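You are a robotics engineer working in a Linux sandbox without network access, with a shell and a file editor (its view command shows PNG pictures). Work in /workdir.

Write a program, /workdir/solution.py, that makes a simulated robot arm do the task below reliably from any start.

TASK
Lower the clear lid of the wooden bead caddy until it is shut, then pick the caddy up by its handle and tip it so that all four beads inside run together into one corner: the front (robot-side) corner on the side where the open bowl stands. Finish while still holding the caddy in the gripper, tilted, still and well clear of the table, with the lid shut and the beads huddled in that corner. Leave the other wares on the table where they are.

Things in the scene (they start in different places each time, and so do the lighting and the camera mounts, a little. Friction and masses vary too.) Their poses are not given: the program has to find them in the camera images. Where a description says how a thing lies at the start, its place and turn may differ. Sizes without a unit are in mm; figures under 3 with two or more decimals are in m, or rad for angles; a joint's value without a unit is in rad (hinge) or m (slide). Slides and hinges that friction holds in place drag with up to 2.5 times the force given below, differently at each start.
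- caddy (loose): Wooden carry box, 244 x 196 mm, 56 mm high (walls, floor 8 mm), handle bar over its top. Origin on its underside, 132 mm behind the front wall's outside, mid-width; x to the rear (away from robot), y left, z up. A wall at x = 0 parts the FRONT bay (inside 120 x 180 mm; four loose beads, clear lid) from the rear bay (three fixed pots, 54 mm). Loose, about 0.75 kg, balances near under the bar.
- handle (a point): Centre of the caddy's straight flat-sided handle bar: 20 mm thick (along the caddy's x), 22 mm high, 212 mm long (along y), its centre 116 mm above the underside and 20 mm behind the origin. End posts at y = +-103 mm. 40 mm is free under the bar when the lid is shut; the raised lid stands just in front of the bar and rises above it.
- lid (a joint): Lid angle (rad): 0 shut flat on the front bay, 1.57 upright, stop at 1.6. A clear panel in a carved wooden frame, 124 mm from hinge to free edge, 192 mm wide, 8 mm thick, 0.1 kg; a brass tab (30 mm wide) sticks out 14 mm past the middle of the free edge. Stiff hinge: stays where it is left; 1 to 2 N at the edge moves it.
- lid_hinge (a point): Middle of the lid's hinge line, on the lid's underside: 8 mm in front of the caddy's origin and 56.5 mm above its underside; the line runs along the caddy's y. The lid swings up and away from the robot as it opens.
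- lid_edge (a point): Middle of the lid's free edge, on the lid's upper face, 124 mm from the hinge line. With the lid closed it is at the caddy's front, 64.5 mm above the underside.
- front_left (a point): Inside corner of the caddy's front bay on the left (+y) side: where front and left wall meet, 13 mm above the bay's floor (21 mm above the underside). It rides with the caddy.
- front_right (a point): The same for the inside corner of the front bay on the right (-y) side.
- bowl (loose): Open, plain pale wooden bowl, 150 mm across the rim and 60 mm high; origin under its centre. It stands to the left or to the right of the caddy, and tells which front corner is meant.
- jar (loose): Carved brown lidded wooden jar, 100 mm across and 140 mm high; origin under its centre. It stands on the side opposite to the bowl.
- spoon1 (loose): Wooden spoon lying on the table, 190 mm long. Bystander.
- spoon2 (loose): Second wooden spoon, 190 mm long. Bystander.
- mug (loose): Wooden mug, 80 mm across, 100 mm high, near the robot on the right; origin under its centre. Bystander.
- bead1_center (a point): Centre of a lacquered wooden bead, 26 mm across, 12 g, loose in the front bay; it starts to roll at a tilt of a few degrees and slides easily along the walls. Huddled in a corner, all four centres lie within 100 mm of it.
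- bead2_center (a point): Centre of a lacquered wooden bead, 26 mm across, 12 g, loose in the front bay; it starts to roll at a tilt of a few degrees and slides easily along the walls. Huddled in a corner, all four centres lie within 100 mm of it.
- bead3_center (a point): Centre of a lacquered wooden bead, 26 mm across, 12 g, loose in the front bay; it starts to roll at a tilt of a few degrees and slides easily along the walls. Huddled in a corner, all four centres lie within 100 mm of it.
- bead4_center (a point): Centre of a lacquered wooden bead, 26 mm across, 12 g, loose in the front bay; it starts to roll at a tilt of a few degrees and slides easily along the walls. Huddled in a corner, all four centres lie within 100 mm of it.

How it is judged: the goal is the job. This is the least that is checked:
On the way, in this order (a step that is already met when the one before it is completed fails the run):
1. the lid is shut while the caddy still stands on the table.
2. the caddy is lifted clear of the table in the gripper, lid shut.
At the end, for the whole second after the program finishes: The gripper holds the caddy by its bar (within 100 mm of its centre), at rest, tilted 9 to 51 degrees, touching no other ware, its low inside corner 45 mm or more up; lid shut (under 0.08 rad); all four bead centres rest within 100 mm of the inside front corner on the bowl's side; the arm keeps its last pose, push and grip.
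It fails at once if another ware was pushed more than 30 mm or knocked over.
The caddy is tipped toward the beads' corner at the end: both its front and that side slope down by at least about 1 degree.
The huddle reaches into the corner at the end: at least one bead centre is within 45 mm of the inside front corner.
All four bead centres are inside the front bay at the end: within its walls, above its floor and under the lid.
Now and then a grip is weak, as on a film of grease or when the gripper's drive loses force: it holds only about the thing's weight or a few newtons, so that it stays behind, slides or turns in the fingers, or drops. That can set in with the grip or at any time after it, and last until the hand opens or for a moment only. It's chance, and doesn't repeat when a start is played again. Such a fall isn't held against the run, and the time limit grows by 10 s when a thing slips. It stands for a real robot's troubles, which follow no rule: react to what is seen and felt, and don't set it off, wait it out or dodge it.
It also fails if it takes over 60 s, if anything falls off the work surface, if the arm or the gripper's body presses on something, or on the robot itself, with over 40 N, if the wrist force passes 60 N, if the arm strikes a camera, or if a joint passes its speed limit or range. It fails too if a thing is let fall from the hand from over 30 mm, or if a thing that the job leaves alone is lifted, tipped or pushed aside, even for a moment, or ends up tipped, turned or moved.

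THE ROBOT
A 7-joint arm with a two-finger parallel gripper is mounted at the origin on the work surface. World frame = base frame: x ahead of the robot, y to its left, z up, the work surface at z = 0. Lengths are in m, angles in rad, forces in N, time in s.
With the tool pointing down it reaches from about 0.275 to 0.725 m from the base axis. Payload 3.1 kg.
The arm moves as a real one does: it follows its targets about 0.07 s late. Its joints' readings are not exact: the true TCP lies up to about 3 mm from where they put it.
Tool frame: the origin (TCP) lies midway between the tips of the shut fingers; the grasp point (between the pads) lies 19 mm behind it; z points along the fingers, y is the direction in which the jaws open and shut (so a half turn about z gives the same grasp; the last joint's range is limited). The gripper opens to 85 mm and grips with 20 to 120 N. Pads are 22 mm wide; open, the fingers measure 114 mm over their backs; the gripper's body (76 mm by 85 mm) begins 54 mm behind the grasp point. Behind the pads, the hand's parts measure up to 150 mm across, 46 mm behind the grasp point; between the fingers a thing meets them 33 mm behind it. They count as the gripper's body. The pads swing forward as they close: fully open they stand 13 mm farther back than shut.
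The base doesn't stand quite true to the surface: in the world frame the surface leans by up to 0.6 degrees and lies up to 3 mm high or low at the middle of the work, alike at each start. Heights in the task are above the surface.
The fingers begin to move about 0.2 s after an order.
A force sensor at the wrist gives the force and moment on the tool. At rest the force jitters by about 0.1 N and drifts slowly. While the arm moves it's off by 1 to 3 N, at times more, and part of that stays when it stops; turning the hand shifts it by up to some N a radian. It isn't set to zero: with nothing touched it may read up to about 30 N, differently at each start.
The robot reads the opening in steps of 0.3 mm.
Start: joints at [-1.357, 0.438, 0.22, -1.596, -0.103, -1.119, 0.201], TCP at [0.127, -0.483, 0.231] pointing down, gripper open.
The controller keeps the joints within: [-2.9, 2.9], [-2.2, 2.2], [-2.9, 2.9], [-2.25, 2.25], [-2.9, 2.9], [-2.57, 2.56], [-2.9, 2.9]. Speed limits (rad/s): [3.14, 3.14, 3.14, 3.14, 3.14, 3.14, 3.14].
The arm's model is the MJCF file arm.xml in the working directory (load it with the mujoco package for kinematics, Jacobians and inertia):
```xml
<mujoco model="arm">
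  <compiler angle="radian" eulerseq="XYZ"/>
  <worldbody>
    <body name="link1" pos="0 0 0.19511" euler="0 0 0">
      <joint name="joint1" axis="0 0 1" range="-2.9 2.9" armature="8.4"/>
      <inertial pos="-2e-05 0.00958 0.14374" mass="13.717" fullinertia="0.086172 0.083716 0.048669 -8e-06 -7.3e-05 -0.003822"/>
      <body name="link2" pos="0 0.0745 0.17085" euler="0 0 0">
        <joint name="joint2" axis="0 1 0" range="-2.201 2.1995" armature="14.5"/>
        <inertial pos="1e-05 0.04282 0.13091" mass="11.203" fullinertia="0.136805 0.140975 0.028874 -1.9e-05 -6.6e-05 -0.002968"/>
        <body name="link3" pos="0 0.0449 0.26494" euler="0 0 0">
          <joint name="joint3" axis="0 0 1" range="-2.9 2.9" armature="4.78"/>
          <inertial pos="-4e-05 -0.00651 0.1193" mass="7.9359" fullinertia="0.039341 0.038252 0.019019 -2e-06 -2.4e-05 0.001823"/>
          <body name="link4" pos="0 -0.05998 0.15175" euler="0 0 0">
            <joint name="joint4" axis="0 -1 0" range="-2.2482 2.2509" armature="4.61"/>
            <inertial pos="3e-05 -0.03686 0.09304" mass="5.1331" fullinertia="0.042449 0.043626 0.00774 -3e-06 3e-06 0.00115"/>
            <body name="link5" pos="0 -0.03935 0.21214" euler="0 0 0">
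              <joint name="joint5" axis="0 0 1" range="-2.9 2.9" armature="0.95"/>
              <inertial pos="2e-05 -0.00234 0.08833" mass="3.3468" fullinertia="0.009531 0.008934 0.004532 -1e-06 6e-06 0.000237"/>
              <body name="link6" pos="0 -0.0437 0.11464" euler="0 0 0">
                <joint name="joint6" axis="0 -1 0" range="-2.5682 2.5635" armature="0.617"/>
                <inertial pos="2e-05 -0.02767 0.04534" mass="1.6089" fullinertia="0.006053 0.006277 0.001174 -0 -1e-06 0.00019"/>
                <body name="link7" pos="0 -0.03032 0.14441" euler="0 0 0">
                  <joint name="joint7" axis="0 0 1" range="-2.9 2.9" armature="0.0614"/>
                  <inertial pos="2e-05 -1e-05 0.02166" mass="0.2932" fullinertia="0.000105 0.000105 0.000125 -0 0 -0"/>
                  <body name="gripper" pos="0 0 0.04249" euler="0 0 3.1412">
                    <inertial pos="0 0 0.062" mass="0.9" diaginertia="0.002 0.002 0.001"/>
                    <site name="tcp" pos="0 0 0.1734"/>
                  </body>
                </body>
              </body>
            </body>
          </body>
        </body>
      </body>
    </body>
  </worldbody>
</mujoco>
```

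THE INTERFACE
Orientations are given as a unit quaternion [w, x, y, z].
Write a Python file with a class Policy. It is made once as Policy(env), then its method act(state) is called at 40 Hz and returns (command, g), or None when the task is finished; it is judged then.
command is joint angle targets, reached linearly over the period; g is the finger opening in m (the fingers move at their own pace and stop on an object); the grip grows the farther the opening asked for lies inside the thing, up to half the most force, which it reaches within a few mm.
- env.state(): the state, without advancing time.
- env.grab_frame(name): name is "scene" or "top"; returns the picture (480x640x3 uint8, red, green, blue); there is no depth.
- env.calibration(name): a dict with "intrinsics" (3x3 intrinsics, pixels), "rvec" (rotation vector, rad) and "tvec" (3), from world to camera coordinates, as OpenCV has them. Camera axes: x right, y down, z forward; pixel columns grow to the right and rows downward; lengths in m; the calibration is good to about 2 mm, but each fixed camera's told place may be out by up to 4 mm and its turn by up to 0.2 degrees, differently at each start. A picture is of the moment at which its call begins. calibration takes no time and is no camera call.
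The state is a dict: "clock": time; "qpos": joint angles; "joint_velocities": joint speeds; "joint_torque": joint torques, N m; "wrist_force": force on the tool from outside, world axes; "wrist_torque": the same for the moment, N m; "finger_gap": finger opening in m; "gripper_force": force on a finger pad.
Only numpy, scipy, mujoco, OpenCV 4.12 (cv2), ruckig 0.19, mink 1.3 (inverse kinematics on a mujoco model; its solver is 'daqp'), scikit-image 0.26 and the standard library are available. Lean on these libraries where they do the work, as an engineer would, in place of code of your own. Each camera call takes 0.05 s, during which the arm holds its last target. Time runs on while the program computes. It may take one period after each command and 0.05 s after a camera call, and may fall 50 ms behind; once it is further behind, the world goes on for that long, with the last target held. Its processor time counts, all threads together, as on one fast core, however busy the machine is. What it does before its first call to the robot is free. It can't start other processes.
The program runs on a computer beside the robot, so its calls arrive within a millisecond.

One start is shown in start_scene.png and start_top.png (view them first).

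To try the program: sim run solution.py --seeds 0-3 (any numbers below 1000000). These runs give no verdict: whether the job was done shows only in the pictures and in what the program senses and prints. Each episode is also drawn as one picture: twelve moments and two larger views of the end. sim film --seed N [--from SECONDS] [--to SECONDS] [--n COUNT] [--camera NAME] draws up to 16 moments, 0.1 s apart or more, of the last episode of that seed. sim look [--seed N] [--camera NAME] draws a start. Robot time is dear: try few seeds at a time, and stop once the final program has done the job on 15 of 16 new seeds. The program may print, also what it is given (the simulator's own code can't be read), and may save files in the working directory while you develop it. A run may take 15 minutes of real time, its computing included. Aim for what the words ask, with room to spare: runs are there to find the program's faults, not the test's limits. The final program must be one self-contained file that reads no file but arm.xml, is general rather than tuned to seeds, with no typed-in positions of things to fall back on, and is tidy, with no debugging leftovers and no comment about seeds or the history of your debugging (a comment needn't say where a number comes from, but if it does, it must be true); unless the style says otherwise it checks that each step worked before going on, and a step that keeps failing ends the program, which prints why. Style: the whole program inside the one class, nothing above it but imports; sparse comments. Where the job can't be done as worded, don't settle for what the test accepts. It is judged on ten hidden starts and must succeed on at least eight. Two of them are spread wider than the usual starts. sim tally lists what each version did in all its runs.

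View /workdir/start_scene.png

View /workdir/start_top.png

```bash
cd /workdir; ls -la; cat arm.xml | head -5; sim --help; nproc; python -V
```

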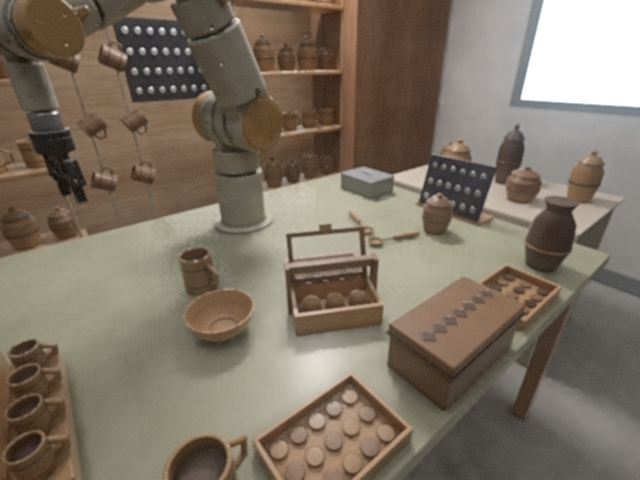

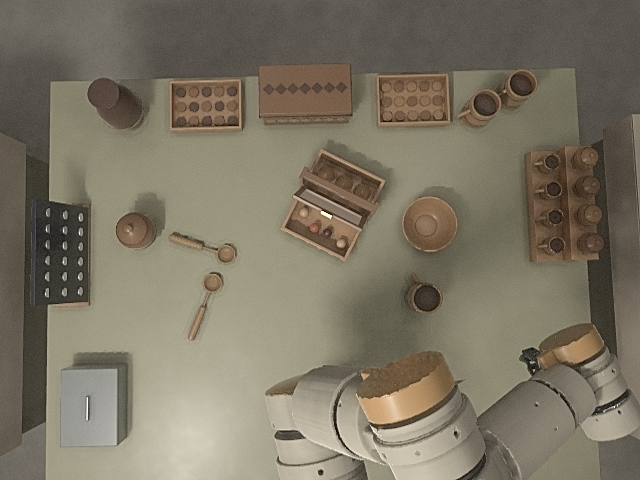

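```text
total 856
drwxr-xr-x  3 agent agent   4096 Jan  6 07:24 .
drwxr-xr-x 23 root  root    4096 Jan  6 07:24 ..
-rw-r--r--  1 agent agent   2438 Jan  1  1970 arm.xml
drwxr-xr-x  2 agent agent   4096 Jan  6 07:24 pics
-rw-r--r--  1 agent agent 411246 Jan  1  1970 start_scene.png
-rw-r--r--  1 agent agent 442396 Jan  1  1970 start_top.png
<mujoco model="arm">
  <compiler angle="radian" eulerseq="XYZ"/>
  <worldbody>
    <body name="link1" pos="0 0 0.19511" euler="0 0 0">
      <joint name="joint1" axis="0 0 1" range="-2.9 2.9" armature="8.4"/>
usage: sim [-h] {run,look,film,tally} ...

positional arguments:
  {run,look,film,tally}

options:
  -h, --help            show this help message and exit
4
Python 3.13.15
```

```bash
cd /workdir; for c in run look film tally; do sim $c --help; done; ls pics; sim look --seed 1; sim look --seed 2 --camera top; ls pics
```

```text
usage: sim run [-h] [--seeds SEEDS] [--film] program

positional arguments:
  program

options:
  -h, --help     show this help message and exit
  --seeds SEEDS
  --film
usage: sim look [-h] [--seed SEED] [--camera CAMERA]

options:
  -h, --help       show this help message and exit
  --seed SEED
  --camera CAMERA
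usage: sim film [-h] [--seed SEED] [--from START] [--to STOP] [--n N]
                [--camera CAMERA]

options:
  -h, --help       show this help message and exit
  --seed SEED
  --from START
  --to STOP
  --n N
  --camera CAMERA
usage: sim tally [-h] [program]

positional arguments:
  program

options:
  -h, --help  show this help message and exit
picture: /workdir/pics/look_1.png
picture: /workdir/pics/look_2.png
look_1.png
look_2.png
```

```bash
cd /workdir; python -c "
import cv2
for i in (1,2): print(cv2.imread(f'pics/look_{i}.png').shape)"
```

View /workdir/pics/look_1.png

View /workdir/pics/look_2.png

```text
(480, 640, 3)
(480, 640, 3)
```

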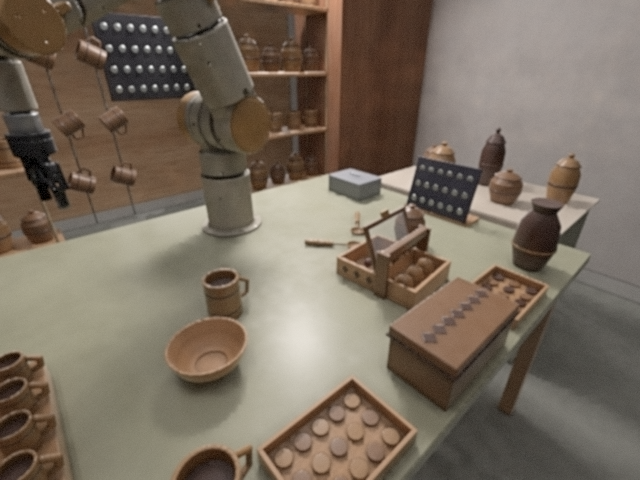

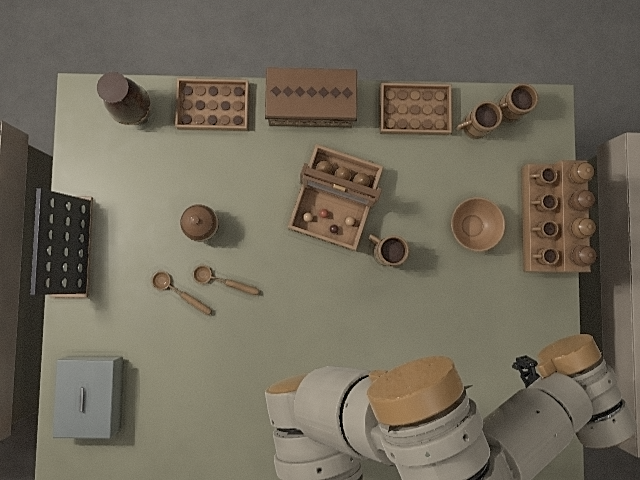

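```bash
cd /workdir; mkdir -p data; cat > cap.py <<'E'
import numpy as np, pickle, glob
class Policy:
    def __init__(s, env):
        s.env=env
    def act(s, st):
        e=s.env
        d={n:(e.grab_frame(n), e.calibration(n)) for n in ('top','scene')}
        d['top2']=e.grab_frame('top')
        d['st']=st
        k=len(glob.glob('data/c*.pkl'))
        pickle.dump(d,open(f'data/c{k}.pkl','wb'))
        print(k,st,d['top'][1],d['scene'][1])
        return None
E
time sim run cap.py --seeds 0-2; ls data pics
```

```bash
cd /workdir; for s in $(seq 3 14); do sim look --seed $s --camera top >/dev/null; done; python -c "
import cv2,numpy as np
I=[cv2.imread(f'pics/look_{i}.png')[40:400,60:580] for i in range(3,15)]
cv2.imwrite('m.png',np.vstack([np.hstack(I[i:i+3]) for i in range(0,12,3)]))"
```

View /workdir/m.png

```text
seed 0: ran (1.45 s)
  peaks (forces smoothed over 0.04 s; joint_speed as a share of its limit): {'wrist_N': 0.23, 'joint_speed': 0.0}
  printed:
    2 {'clock': 0.0, 'qpos': array([-1.35669026,  0.43796599,  0.22057055, -1.60164877, -0.10170996,
           -1.11937507,  0.20130777]), 'joint_velocities': array([-0.00612202, -0.00188667, -0.00517736, -0.00016539,  0.0005267 ,
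            0.00371623,  0.00038846]), 'joint_torque': array([ 1.56203709e-01, -8.82444045e+01, -3.16910931e+00,  2.08883163e+01,
           -1.83449683e+00, -1.18956269e-01,  1.40811490e-02]), 'wrist_force': array([  5.82582038,  11.29778713, -18.93020764]), 'wrist_torque': array([ 0.3839632 , -0.01791914,  0.10611302]), 'gripper_force': 0.0, 'finger_gap': 0.08532400000000001} {'intrinsics': array([[554.96832561,   0.        , 312.43811066],
           [  0.        , 554.96832561, 233.76232297],
           [  0.        ,   0.        ,   1.        ]]), 'rvec': array([ 2.17676837, -2.18902313,  0.09817959]), 'tvec': array([0.01290139, 0.49788258, 1.50139126])} {'intrinsics': array([[337.96643744,   0.        , 324.21879256],
           [  0.        , 337.96643744, 236.97529824],
           [  0.        ,   0.        ,   1.        ]]), 'rvec': array([ 1.93494498,  0.89004823, -0.52383762]), 'tvec': array([-0.32923153, -0.06962541,  1.26239605])}
seed 1: ran (1.45 s)
  peaks (forces smoothed over 0.04 s; joint_speed as a share of its limit): {'wrist_N': 0.23, 'joint_speed': 0.0}
  printed:
    1 {'clock': 0.0, 'qpos': array([-1.35668488,  0.43797092,  0.22056306, -1.60165412, -0.10170844,
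           -1.11936086,  0.20129715]), 'joint_velocities': array([-0.00574749, -0.00093549, -0.00029086,  0.00205032,  0.0008482 ,
            0.00177211,  0.00112224]), 'joint_torque': array([ 1.58253015e-01, -8.82291557e+01, -3.16177866e+00,  2.09064682e+01,
           -1.82091341e+00, -1.13099668e-01,  1.38423941e-02]), 'wrist_force': array([  1.71020989, -10.69881199,  -4.87947555]), 'wrist_torque': array([ 0.02790305, -0.01716752,  0.03575276]), 'gripper_force': 0.0, 'finger_gap': 0.08532400000000001} {'intrinsics': array([[554.96832561,   0.        , 312.43811066],
           [  0.        , 554.96832561, 233.76232297],
           [  0.        ,   0.        ,   1.        ]]), 'rvec': array([ 2.1556804 , -2.19927965,  0.10291935]), 'tvec': array([0.03329688, 0.49569338, 1.52155448])} {'intrinsics': array([[337.96643744,   0.        , 324.21879256],
           [  0.        , 337.96643744, 236.97529824],
           [  0.        ,   0.        ,   1.        ]]), 'rvec': array([ 1.90066582,  0.85074027, -0.51964955]), 'tvec': array([-0.34355442, -0.05112384,  1.25407216])}
seed 2: ran (1.45 s)
  peaks (forces smoothed over 0.04 s; joint_speed as a share of its limit): {'wrist_N': 0.23, 'joint_speed': 0.0}
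  printed:
    0 {'clock': 0.0, 'qpos': array([-1.35667765,  0.4379711 ,  0.22056652, -1.60164927, -0.10171428,
           -1.11935655,  0.20130073]), 'joint_velocities': array([-1.96419702e-03,  8.64093536e-05, -1.52130385e-03, -2.03260795e-03,
            5.32025153e-04,  4.65252901e-04,  3.30520674e-04]), 'joint_torque': array([ 1.55928615e-01, -8.82431524e+01, -3.18456917e+00,  2.08881499e+01,
           -1.83031927e+00, -1.17921356e-01, -2.41281969e-03]), 'wrist_force': array([ -0.43468248,  -4.1358619 , -16.22631174]), 'wrist_torque': array([ 0.07446218, -0.24551571,  0.05965343]), 'gripper_force': 0.0, 'finger_gap': 0.08532400000000001} {'intrinsics': array([[554.96832561,   0.        , 312.43811066],
           [  0.        , 554.96832561, 233.76232297],
           [  0.        ,   0.        ,   1.        ]]), 'rvec': array([ 2.20768344, -2.17225999,  0.12354451]), 'tvec': array([1.45182283e-03, 5.00845847e-01, 1.52602972e+00])} {'intrinsics': array([[337.96643744,   0.        , 324.21879256],
           [  0.        , 337.96643744, 236.97529824],
           [  0.        ,   0.        ,   1.        ]]), 'rvec': array([ 1.93680357,  0.88687169, -0.55742341]), 'tvec': array([-0.31888007, -0.07471637,  1.27472274])}
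3 run
data:
c0.pkl
c1.pkl
c2.pkl

pics:
look_1.png
look_2.png

real	0m8.639s
user	0m0.042s
sys	0m0.011s
```

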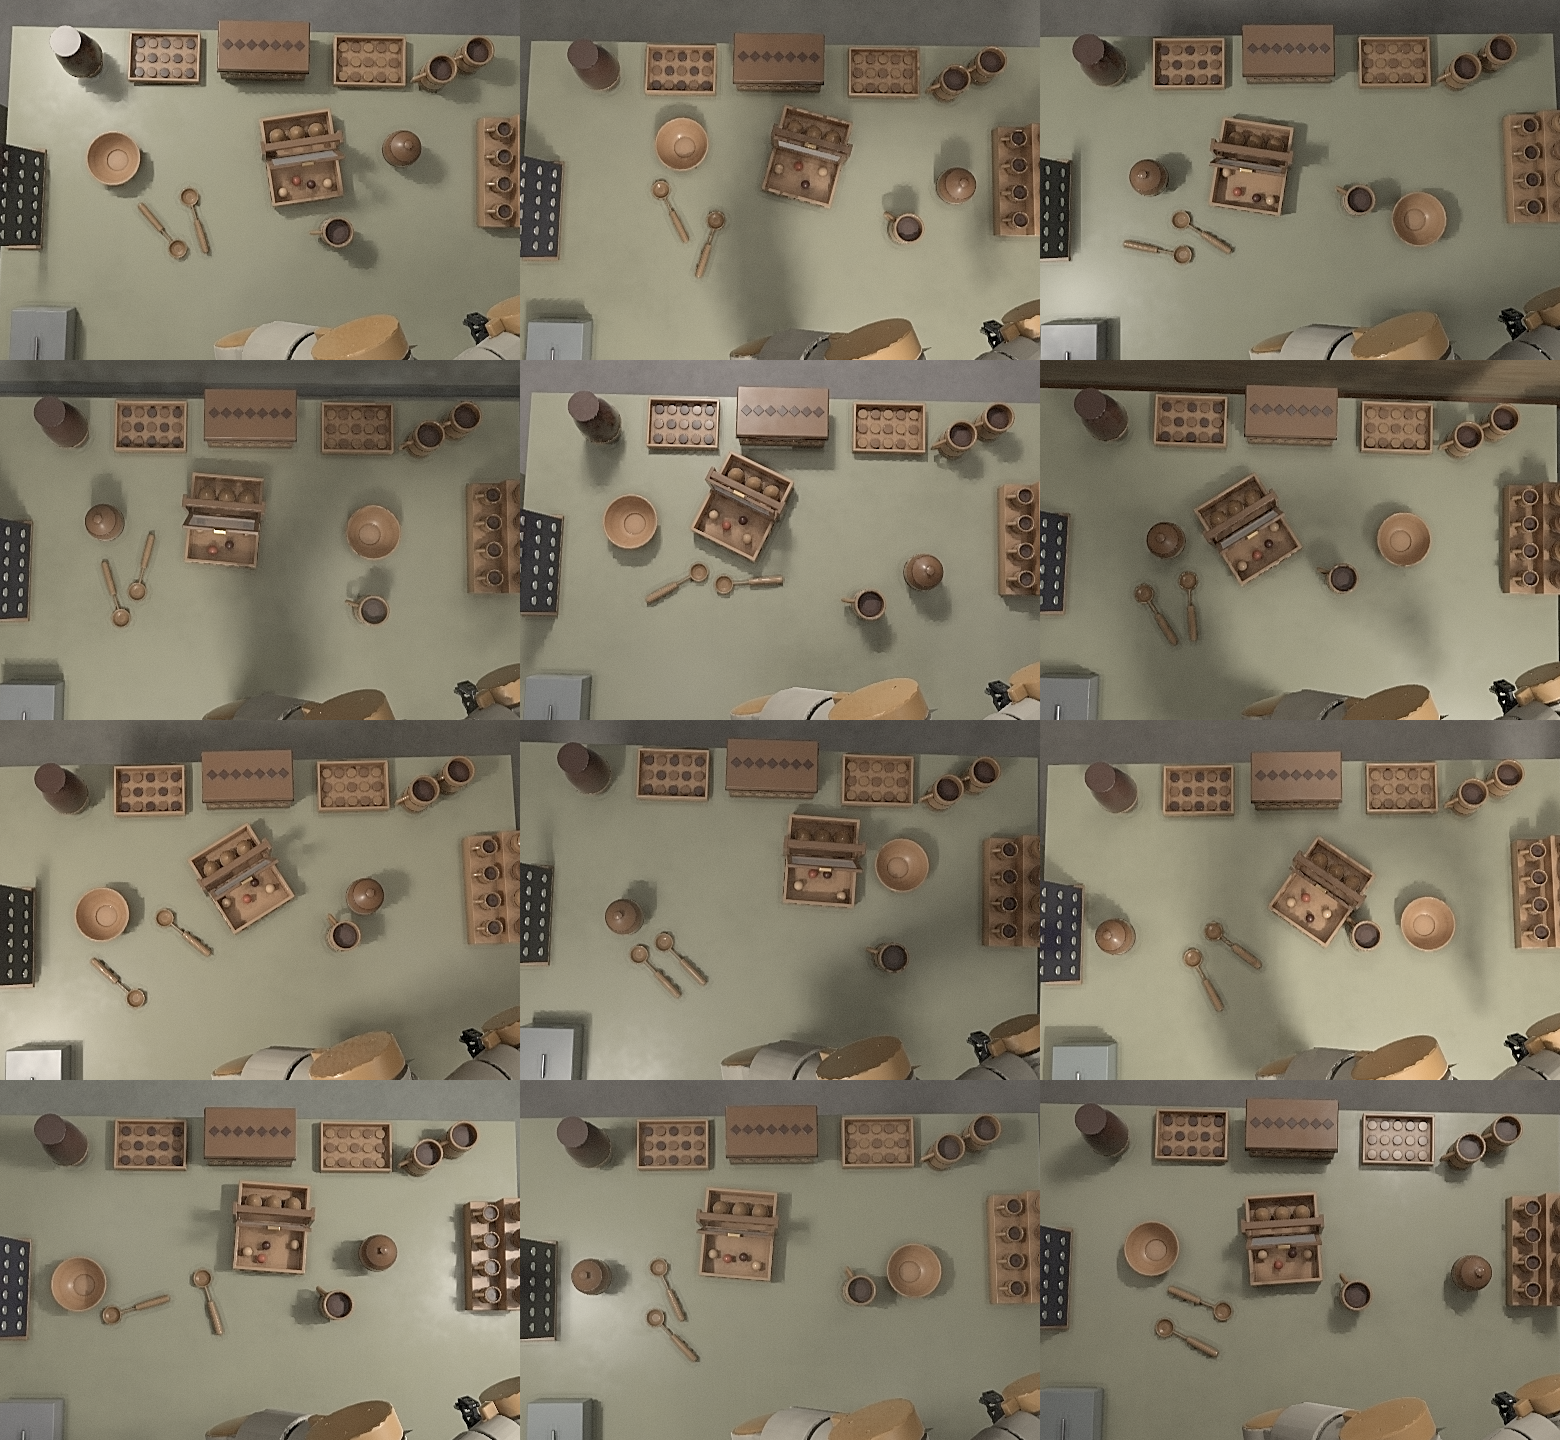

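```bash
cd /workdir; cat > z.py <<'E'
import cv2,numpy as np,pickle
rows=[[],[]]
for k,(ct,cs) in enumerate([((335,195),(360,270)),((275,170),(390,260)),((335,205),(333,280))]):
    d=pickle.load(open(f'data/c{k}.pkl','rb'))
    for r,n,c in((0,'top',ct),(1,'scene',cs)):
        im=d[n][0][...,::-1]; rows[r].append(cv2.resize(im[c[1]-75:c[1]+75,c[0]-75:c[0]+75],None,fx=4,fy=4,interpolation=cv2.INTER_CUBIC))
        R=cv2.Rodrigues(d[n][1]['rvec'])[0]; print(n,-R.T@d[n][1]['tvec'])
    print(np.std(d['top'][0].astype(float)-d['top2']))
cv2.imwrite('m.png',np.vstack([np.hstack(r) for r in rows]))
E
python z.py
```

View /workdir/m.png

```text
top [0.36746214 0.04975308 1.56272569]
scene [ 1.0967974  -0.47859004  0.54787968]
4.0506484984825475
top [0.3577762  0.03182395 1.55978591]
scene [ 1.07869758 -0.50527265  0.52388105]
3.6028409904131204
top [0.37273465 0.02187562 1.53714656]
scene [ 1.07688837 -0.48306452  0.56021868]
3.570220175795129
```

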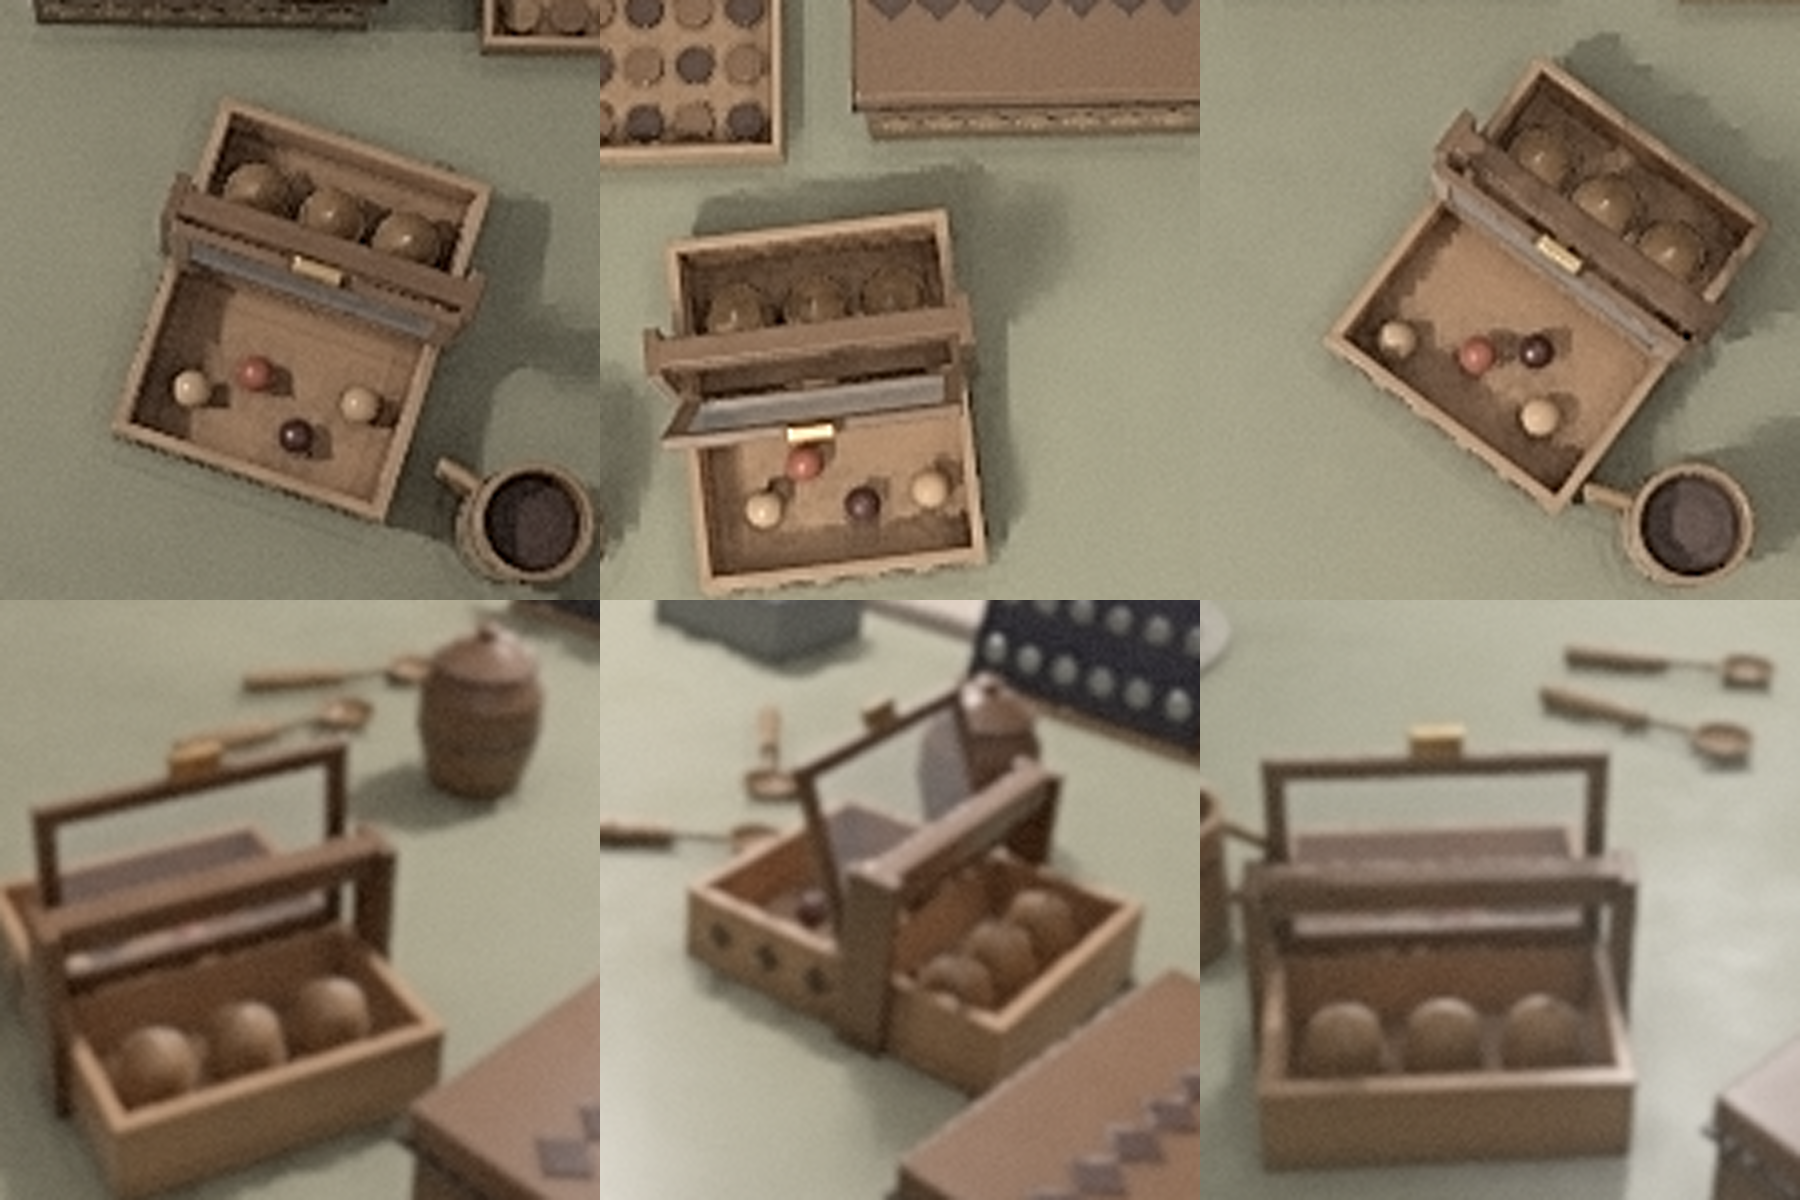

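```bash
cd /workdir; cat > k.py <<'E'
import mujoco,numpy as np,mink,ruckig
print(mujoco.__version__)
print(mujoco.mj_multiRay.__doc__)
m=mujoco.MjModel.from_xml_path('arm.xml');d=mujoco.MjData(m)
d.qpos[:]=[-1.357, 0.438, 0.22, -1.596, -0.103, -1.119, 0.201];mujoco.mj_forward(m,d)
print(d.site_xpos,d.site_xmat.reshape(3,3).round(2),d.xpos.round(3))
import inspect;print(inspect.signature(mink.solve_ik))
import pickle,cv2
for k in range(3):
    D=pickle.load(open(f'data/c{k}.pkl','rb'))
    out=[]
    for n in('top','scene'):
        im=cv2.GaussianBlur(D[n][0].astype(np.float32),(0,0),.8)+4
        out.append(np.clip(np.log(im[...,0]/im[...,1])*600+100,0,255))
    if k==0: o=[]
    o.append(np.hstack(out))
cv2.imwrite('m.png',np.vstack(o))
E
python k.py
```

View /workdir/m.png

```text
3.10.0
mj_multiRay(m: mujoco._structs.MjModel, d: mujoco._structs.MjData, pnt: typing.Annotated[numpy.typing.NDArray[numpy.float64], "[3, 1]"], vec: typing.Annotated[numpy.typing.NDArray[numpy.float64], "[m, 1]"], geomgroup: typing.Annotated[numpy.typing.NDArray[numpy.uint8], "[6, 1]"] | None, flg_static: bool, bodyexclude: typing.SupportsInt | typing.SupportsIndex, geomid: typing.Annotated[numpy.typing.NDArray[numpy.int32], "[m, 1]", "flags.writeable"], dist: typing.Annotated[numpy.typing.NDArray[numpy.float64], "[m, 1]", "flags.writeable"], normal: typing.Annotated[numpy.typing.NDArray[numpy.float64], "[m, 1]", "flags.writeable"] | None, nray: typing.SupportsInt | typing.SupportsIndex, cutoff: typing.SupportsFloat | typing.SupportsIndex) -> None

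Intersect multiple rays emanating from a single point, compute normals if given. Similar semantics to mj_ray, but vec, normal and dist are arrays. Geoms further than cutoff are ignored.

[[ 0.12744402 -0.48348045  0.23114602]] [[ 0.26 -0.97  0.  ]
 [-0.97 -0.26  0.  ]
 [-0.   -0.   -1.  ]] [[ 0.     0.     0.   ]
 [ 0.     0.     0.195]
 [ 0.073  0.016  0.366]
 [ 0.141 -0.084  0.606]
 [ 0.099 -0.171  0.738]
 [ 0.148 -0.358  0.642]
 [ 0.155 -0.47   0.591]
 [ 0.127 -0.483  0.447]
 [ 0.127 -0.483  0.405]]
(configuration: mink.configuration.Configuration, tasks: Sequence[mink.tasks.task.BaseTask], dt: float, solver: str, damping: float = 1e-12, safety_break: bool = False, limits: Optional[Sequence[mink.limits.limit.Limit]] = None, constraints: Optional[Sequence[mink.tasks.task.Task]] = None, **kwargs) -> numpy.ndarray
[ WARN:0@0.124] global loadsave.cpp:1063 imwrite_ Unsupported depth image for selected encoder is fallbacked to CV_8U.
```

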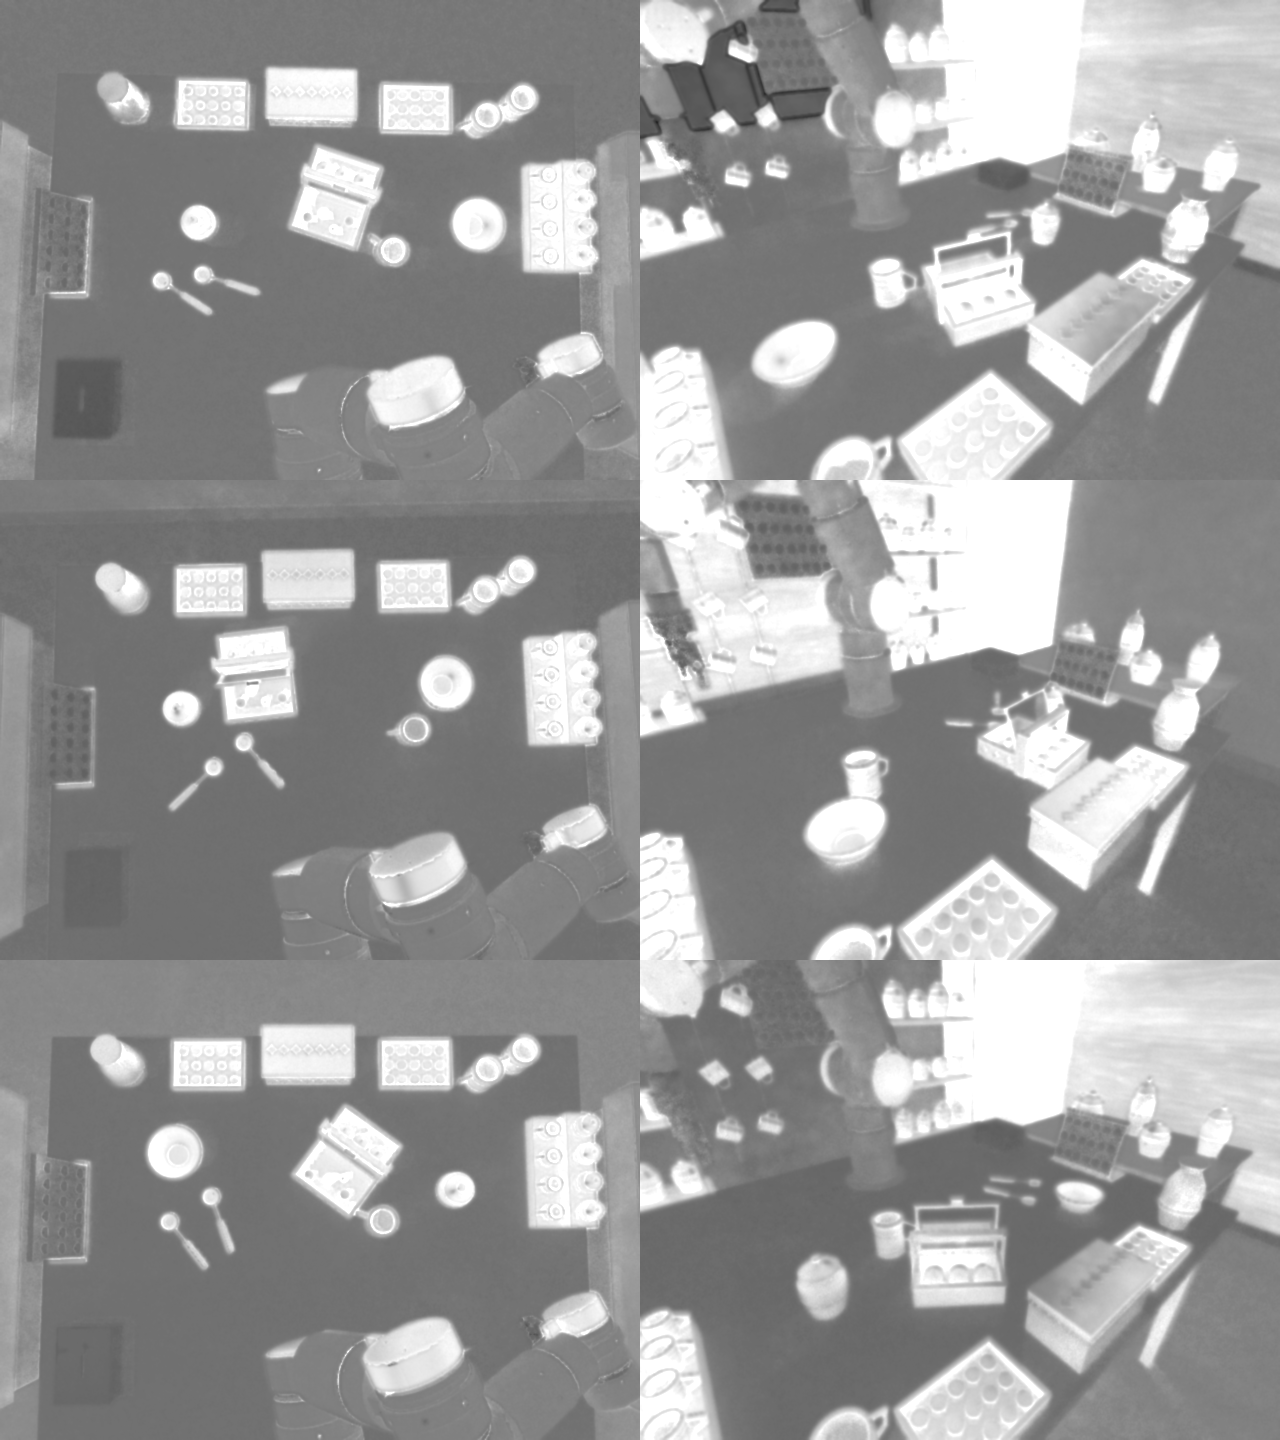

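```bash
cd /workdir; cat > solution.py <<'E'
import cv2
import mink
import mujoco
import numpy as np
import ruckig
from scipy import ndimage, optimize
from scipy.spatial.transform import Rotation


class Policy:
    """Shut the caddy's lid, lift the caddy and tip the beads into the bowl-side front corner."""

    DT = 0.025
    CAMERAS = ("top", "scene")

    # Caddy frame: x to the rear, y left, z up.
    FRONT, REAR, SIDE, RIM, WALL = -0.132, 0.112, 0.098, 0.056, 0.008
    BAR = np.array([0.020, 0.0, 0.116])
    BAR_THICKNESS = 0.020
    HINGE = np.array([-0.008, 0.0, 0.0565])
    LID_LENGTH, LID_THICKNESS, LID_STOP = 0.124, 0.008, 1.6

    # Overhead map of the table: world x along rows, world y along columns.
    CELL = 0.004
    MAP_X = np.arange(0.10, 1.00, CELL)
    MAP_Y = np.arange(-0.72, 0.72, CELL)

    def __init__(self, env):
        self.env = env
        self.model = self.build_model()
        self.data = mujoco.MjData(self.model)
        self.body_edges, self.lid_edges = self.build_edges()
        self.shift = {name: np.zeros(2) for name in self.CAMERAS}

    # ---------------------------------------------------------------- models

    def build_model(self):
        """The arm with rough link shapes, and the caddy as a mocap body, for sight lines."""
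        spec = mujoco.MjSpec.from_file("arm.xml")
        links = {"link1": (0.085, 0.17), "link2": (0.085, 0.26), "link3": (0.07, 0.15),
                 "link4": (0.065, 0.21), "link5": (0.055, 0.115), "link6": (0.055, 0.14),
                 "gripper": (0.048, 0.07)}
        for name, (radius, length) in links.items():
            spec.body(name).add_geom(type=mujoco.mjtGeom.mjGEOM_CAPSULE, size=[radius, 0, 0],
                                     fromto=[0, 0, 0, 0, 0, length])
        spec.body("gripper").add_geom(type=mujoco.mjtGeom.mjGEOM_BOX, pos=[0, 0, 0.125],
                                      size=[0.018, 0.05, 0.05])
        caddy = spec.worldbody.add_body(name="caddy", mocap=True)
        boxes = [([(self.FRONT + self.REAR) / 2, 0, self.RIM / 2],
                  [(self.REAR - self.FRONT) / 2, self.SIDE, self.RIM / 2]),
                 (self.BAR, [0.010, 0.106, 0.011]),
                 ([0.02, 0.103, 0.064], [0.015, 0.005, 0.064]),
                 ([0.02, -0.103, 0.064], [0.015, 0.005, 0.064])]
        for pos, size in boxes:
            caddy.add_geom(type=mujoco.mjtGeom.mjGEOM_BOX, pos=pos, size=np.array(size) - 3e-4)
        return spec.compile()

    def build_edges(self):
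        """Edge samples as (point, nearby point on the edge) for the box and for the shut lid."""
        def outline(x0, x1, y, z):
            c = [(x1, y, z), (x0, y, z), (x0, -y, z), (x1, -y, z)]
            return list(zip(c, c[1:] + c[:1]))

        def sample(segments):
            pairs = []
            for a, b in np.array(segments, float):
                n = int(np.linalg.norm(b - a) / 0.008)
                pairs += [(a + (b - a) * (i + 0.5) / n, a + (b - a) * (i + 0.6) / n) for i in range(n)]
            return np.array(pairs)

        f, r, s, w = self.FRONT, self.REAR, self.SIDE, self.WALL
        body = outline(f, r, s, self.RIM) + outline(f + w, r - w, s - w, self.RIM) + outline(f, r, s, 0)
        body += [((x, y, 0), (x, y, self.RIM)) for x in (f, r) for y in (s, -s)]
        body += [((x, -s, z), (x, s, z)) for x in (0.01, 0.03) for z in (0.105, 0.127)]
        top = self.HINGE[2] + self.LID_THICKNESS
        lid = outline(f, -0.008, 0.096, top)[:3] + outline(f + 0.01, -0.008, 0.086, top)[:3]
        return sample(body), sample(lid)

    @staticmethod
    def frame(position=(0, 0, 0), rotvec=(0, 0, 0)):
        pose = np.eye(4)
        pose[:3, :3] = cv2.Rodrigues(np.array(rotvec, float))[0]
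        pose[:3, 3] = position
        return pose

    @staticmethod
    def apply(pose, points):
        return np.asarray(points) @ pose[:3, :3].T + pose[:3, 3]

    def turn_about(self, point, rotvec):
        return self.frame(point, rotvec) @ self.frame(-np.asarray(point))

    # ---------------------------------------------------------------- vision

    def snap(self):
        views = {}
        for name in self.CAMERAS:
            rgb = self.env.grab_frame(name).astype(np.float32)
            cal = self.env.calibration(name)
            extrinsics = self.frame(np.ravel(cal["tvec"]), np.ravel(cal["rvec"]))
            views[name] = {"name": name, "log": np.log(cv2.GaussianBlur(rgb, (0, 0), 0.7) + 8),
                           "matrix": np.asarray(cal["intrinsics"]) @ extrinsics[:3],
                           "eye": np.linalg.inv(extrinsics)[:3, 3]}
        for view in views.values():
            log = view["log"]
            view["red"] = log[..., 0] - log[..., 1]
            cues = np.dstack([log[..., 1], 3 * view["red"]])
            view["gradient"] = np.dstack([cv2.Sobel(cues, -1, 1, 0, scale=0.125),
                                          cv2.Sobel(cues, -1, 0, 1, scale=0.125)])
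        return views

    def project(self, view, points):
        h = self.apply(view["matrix"], points)
        return h[..., :2] / h[..., 2:] + self.shift[view["name"]]

    @staticmethod
    def lookup(image, pixels):
        grid = pixels.astype(np.float32).reshape(len(pixels), -1, 2)
        values = cv2.remap(image, grid, None, cv2.INTER_LINEAR, borderMode=cv2.BORDER_REPLICATE)
        return values.reshape(pixels.shape[:-1] + image.shape[2:])

    def visible(self, view, pose, points):
        """Which of the caddy-frame points neither the arm nor the caddy hides."""
        self.data.qpos[:] = self.state["qpos"]
        self.data.mocap_pos[0] = pose[:3, 3]
        self.data.mocap_quat[0] = Rotation.from_matrix(pose[:3, :3]).as_quat(scalar_first=True)
        mujoco.mj_kinematics(self.model, self.data)
        rays = self.apply(pose, points) - view["eye"]
        hit = np.zeros(1, np.int32)
        reach = np.array([mujoco.mj_ray(self.model, self.data, view["eye"], ray, None, True, -1, hit)
                          for ray in rays])
        return (reach < 0) | (reach > 0.999)

    def edge_support(self, view, pose, edges, offset=0.0):
        """Per edge sample, 0 to 1: how strong an image edge runs along it."""
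        pixels = self.project(view, self.apply(pose, edges)) + offset
        along = pixels[:, 1] - pixels[:, 0]
        along /= np.linalg.norm(along, axis=1, keepdims=True) + 1e-9
        g = self.lookup(view["gradient"], pixels[:, 0])
        across = np.linalg.norm(g[:, :2] * along[:, 1:] - g[:, 2:] * along[:, :1], axis=1)
        skew = np.linalg.norm(g[:, :2] * along[:, :1] + g[:, 2:] * along[:, 1:], axis=1)
        return np.tanh(np.maximum(across - skew, 0) / 0.2)

    @staticmethod
    def maximise(score, steps):
        n = len(steps)
        result = optimize.minimize(
            lambda u: -score(u * steps), np.zeros(n), method="Nelder-Mead",
            options={"initial_simplex": np.vstack([np.zeros(n), np.eye(n)]) - 1 / (n + 1),
                     "xatol": 0.05, "fatol": 1e-3, "maxfev": 60 * n})
        return result.x * steps, -result.fun

    def wood_map(self, view):
        """Overhead map at rim height, 1 on wood and 0 on the table."""
        x, y = np.meshgrid(self.MAP_X, self.MAP_Y, indexing="ij")
        red = self.lookup(view["red"], self.project(view, np.dstack([x, y, np.full_like(x, self.RIM)])))
        return np.clip((red - np.median(red) - 0.03) / 0.09, 0, 1).astype(np.float32)

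    def box_distance(self, x, y):
        """Signed distance of caddy-frame points from the box's outline."""
        dx, dy = np.maximum(self.FRONT - x, x - self.REAR), np.abs(y) - self.SIDE
        return np.hypot(np.maximum(dx, 0), np.maximum(dy, 0)) + np.minimum(np.maximum(dx, dy), 0)

    def match(self, wood, distance):
        """Correlate the map with a shape, given as signed distance: wood inside, table around."""
        inside = (distance < 0) & (distance > -0.03)
        around = (distance > 0.002) & (distance < 0.018)
        kernel = (inside / inside.sum() - around / around.sum()).astype(np.float32)
        return cv2.filter2D(wood, -1, kernel, borderType=cv2.BORDER_REPLICATE)

    def find_caddy(self, views, wood):
        top = views["top"]
        u, v = np.mgrid[-47:48, -47:48] * self.CELL
        radius = np.hypot(self.MAP_X[:, None], self.MAP_Y)
        reachable = (radius > 0.28) & (radius < 0.76)
        guesses = []
        for yaw in np.radians(np.arange(-80, 81, 4)):
            c, s = np.cos(yaw), np.sin(yaw)
            fit = self.match(wood, self.box_distance(c * u + s * v, c * v - s * u)) * reachable
            i, j = np.unravel_index(fit.argmax(), fit.shape)
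            guesses.append((fit[i, j], self.frame([self.MAP_X[i], self.MAP_Y[j], 0], [0, 0, yaw])))
        guesses.sort(key=lambda guess: -guess[0])
        fits = []
        for outline_fit, guess in guesses[:3]:
            edges = self.body_edges[self.visible(top, guess, self.body_edges[:, 0])]
            if len(edges) < 80:
                continue

            def moved(p):
                return guess @ self.frame([p[0], p[1], 0], [0, 0, p[2]])

            p, support = self.maximise(lambda p: self.edge_support(top, moved(p), edges).mean(),
                                       np.array([0.004, 0.004, 0.03]))
            fits.append((support, outline_fit, moved(p)))
        return max(fits, key=lambda fit: fit[0] + fit[1])

    def align_scene_camera(self, view, pose):
        """Shift the scene picture so that both cameras agree on where the caddy is."""
        self.shift["scene"] = np.zeros(2)
        edges = self.body_edges[self.visible(view, pose, self.body_edges[:, 0])]

        def score(offset):
            return self.edge_support(view, pose, edges, offset).mean()

        start = max(np.mgrid[-6:7, -6:7].reshape(2, -1).T, key=score)
        self.shift["scene"] = start + self.maximise(lambda d: score(start + d), np.full(2, 0.7))[0]

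    def find_bowl(self, wood, caddy):
        x, y = np.meshgrid(self.MAP_X, self.MAP_Y, indexing="ij")
        local = self.apply(np.linalg.inv(caddy), np.dstack([x, y, np.zeros_like(x)]))
        clear = self.box_distance(local[..., 0], local[..., 1])
        u, v = np.mgrid[-25:26, -25:26] * self.CELL
        fit = self.match(wood * (clear > 0.004), np.hypot(u, v) - 0.076) * (clear > 0.05)
        i, j = np.unravel_index(fit.argmax(), fit.shape)
        return fit[i, j], np.array([self.MAP_X[i], self.MAP_Y[j], 0])
E
cat > t1.py <<'E'
import pickle,cv2,numpy as np,time,sys
from solution import Policy
class Env:
    def __init__(s,d): s.d=d
    def grab_frame(s,n): return s.d[n][0]
    def calibration(s,n): return s.d[n][1]
def draw(P,v,im,pose,lid=None,h=70,f=4):
    c=P.project(v,pose[:3,3]+[0,0,.07]).astype(int); 
    o=cv2.resize(np.pad(im,((h,h),(h,h),(0,0)))[c[1]:c[1]+2*h,c[0]:c[0]+2*h,::-1],None,fx=f,fy=f,interpolation=cv2.INTER_CUBIC)
    E=[(P.body_edges[:,0],(255,255,0))]
    if lid is not None: E.append((P.apply(P.turn_about(P.HINGE,[0,lid,0]),P.lid_edges[:,0]),(0,0,255)))
    for e,col in E:
        for p in P.project(v,P.apply(pose,e[P.visible(v,pose,e)])): cv2.circle(o,tuple(((p-c+h+.5)*f).astype(int)),1,col,-1)
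    return o
if __name__=='__main__':
  rows=[]
  for k in range(3):
    d=pickle.load(open(f'data/c{k}.pkl','rb'));P=Policy(Env(d));P.state=d['st']
    t=time.process_time();V=P.snap();w=P.wood_map(V['top']);a,b,pose=P.find_caddy(V,w);P.align_scene_camera(V['scene'],pose)
    print(a,b,pose[:2,3],np.arctan2(pose[1,0],pose[0,0]),P.shift,P.find_bowl(w,pose),time.process_time()-t)
    sc=[]
    for th in np.arange(0,1.62,.04):
        e=P.apply(P.turn_about(P.HINGE,[0,th,0]),P.lid_edges)
        sc.append([P.edge_support(v,pose,e[P.visible(v,pose,e[:,0])]).mean() for v in V.values()])
    sc=np.array(sc);print((sc.T*100).astype(int));th=sc[:,1].argmax()*.04
    rows.append(np.vstack([draw(P,V[n],d[n][0],pose,th) for n in V]))
  cv2.imwrite('m.png',np.hstack(rows))
  d=pickle.load(open('data/c0.pkl','rb'))
  for s in range(3,15):
    d['top']=(cv2.imread(f'pics/look_{s}.png')[...,::-1],d['top'][1]);P=Policy(Env(d));P.state=d['st']
    V=P.snap();w=P.wood_map(V['top']);a,b,pose=P.find_caddy(V,w);print(s,round(a,2),round(b,2),pose[:2,3].round(3),np.degrees(np.arctan2(pose[1,0],pose[0,0])).round(),P.find_bowl(w,pose))
E
python t1.py
```

View /workdir/m.png

```text
0.5093935985336463 0.76349133 [ 0.60954103 -0.06092925] -0.30076513172679925 {'top': array([0., 0.]), 'scene': array([ 1.46966807, -1.27330221])} (np.float32(0.92744195), array([ 0.532, -0.444,  0.   ])) 0.6881766819999999
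[[48 44 38 36 43 46 45 38 36 37 34 35 35 33 33 30 32 31 35 36 33 29 26 26
  29 28 24 21 19 18 14 12 15 11 24  8 16 23 25 22 26]
 [16 11  8 11 22 31 39 33 42 37 26 29 28 25 19 15 14 15 15 16 16 17 17 18
  20 21 23 25 27 28 29 29 28 29 35 45 52 50 62 69 62]]
0.5706581046830828 0.7647313 [0.61392914 0.17816164] 0.09714255479212776 {'top': array([0., 0.]), 'scene': array([-0.60536702,  3.81152751])} (np.float32(0.9250353), array([ 0.572, -0.344,  0.   ])) 0.5250318969999999
[[50 48 40 31 39 46 46 43 29 27 25 23 24 22 23 23 20 18 15 16 17 18 16 16
  14 14 14 19 28 31 49 46 22 22 31 32 29 13 20 43 24]
 [32 19 14 11 11 12 15 18 18 16 23 26 25 22 14 15 17 18 18 18 19 19 20 21
  22 24 26 28 42 55 59 49 36 27 28 23 12  5  4  4  5]]
0.5193959234356007 0.7827329 [ 0.59342883 -0.08811934] -0.6473536161005147 {'top': array([0., 0.]), 'scene': array([-2.20871194, -1.08960508])} (np.float32(0.9568644), array([0.612, 0.38 , 0.   ])) 0.5821185430000004
[[56 54 47 39 45 53 55 54 45 36 37 35 35 35 34 36 35 33 32 31 29 30 30 29
  27 26 25 24 23 21 20 17 17 18 14  6 23 29 31 34 12]
 [25 20 17 16 17 23 35 43 47 42 55 52 36 35 35 35 34 31 29 26 25 24 24 24
  25 26 27 29 32 35 39 43 47 50 51 47 52 67 66 49 45]]
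3 0.53 0.71 [ 0.613 -0.12 ] 10.0 (np.float32(0.94107735), array([0.588, 0.388, 0.   ]))
4 0.46 0.79 [ 0.615 -0.086] -14.0 (np.float32(0.94178426), array([0.632, 0.264, 0.   ]))
5 0.6 0.78 [0.583 0.124] -8.0 (np.float32(0.93666995), array([ 0.436, -0.336,  0.   ]))
6 0.47 0.75 [0.601 0.09 ] -4.0 (np.float32(0.9355548), array([ 0.564, -0.32 ,  0.   ]))
7 0.65 0.73 [0.641 0.093] -25.0 (np.float32(0.94496346), array([0.576, 0.4  , 0.   ]))
8 0.49 0.75 [0.575 0.139] 33.0 (np.float32(0.9504763), array([ 0.544, -0.292,  0.   ]))
9 0.47 0.8 [0.606 0.052] 33.0 (np.float32(0.9523548), array([0.492, 0.416, 0.   ]))
10 0.49 0.72 [ 0.658 -0.121] -3.0 (np.float32(0.9266754), array([ 0.64 , -0.344,  0.   ]))
11 0.46 0.77 [ 0.571 -0.074] -34.0 (np.float32(0.9435664), array([ 0.48, -0.36,  0.  ]))
12 0.55 0.75 [ 0.639 -0.041] -3.0 (np.float32(0.9408974), array([0.464, 0.48 , 0.   ]))
13 0.47 0.82 [0.617 0.107] -4.0 (np.float32(0.8810549), array([ 0.512, -0.38 ,  0.   ]))
14 0.6 0.72 [0.606 0.038] 5.0 (np.float32(0.9528359), array([0.56 , 0.396, 0.   ]))
```

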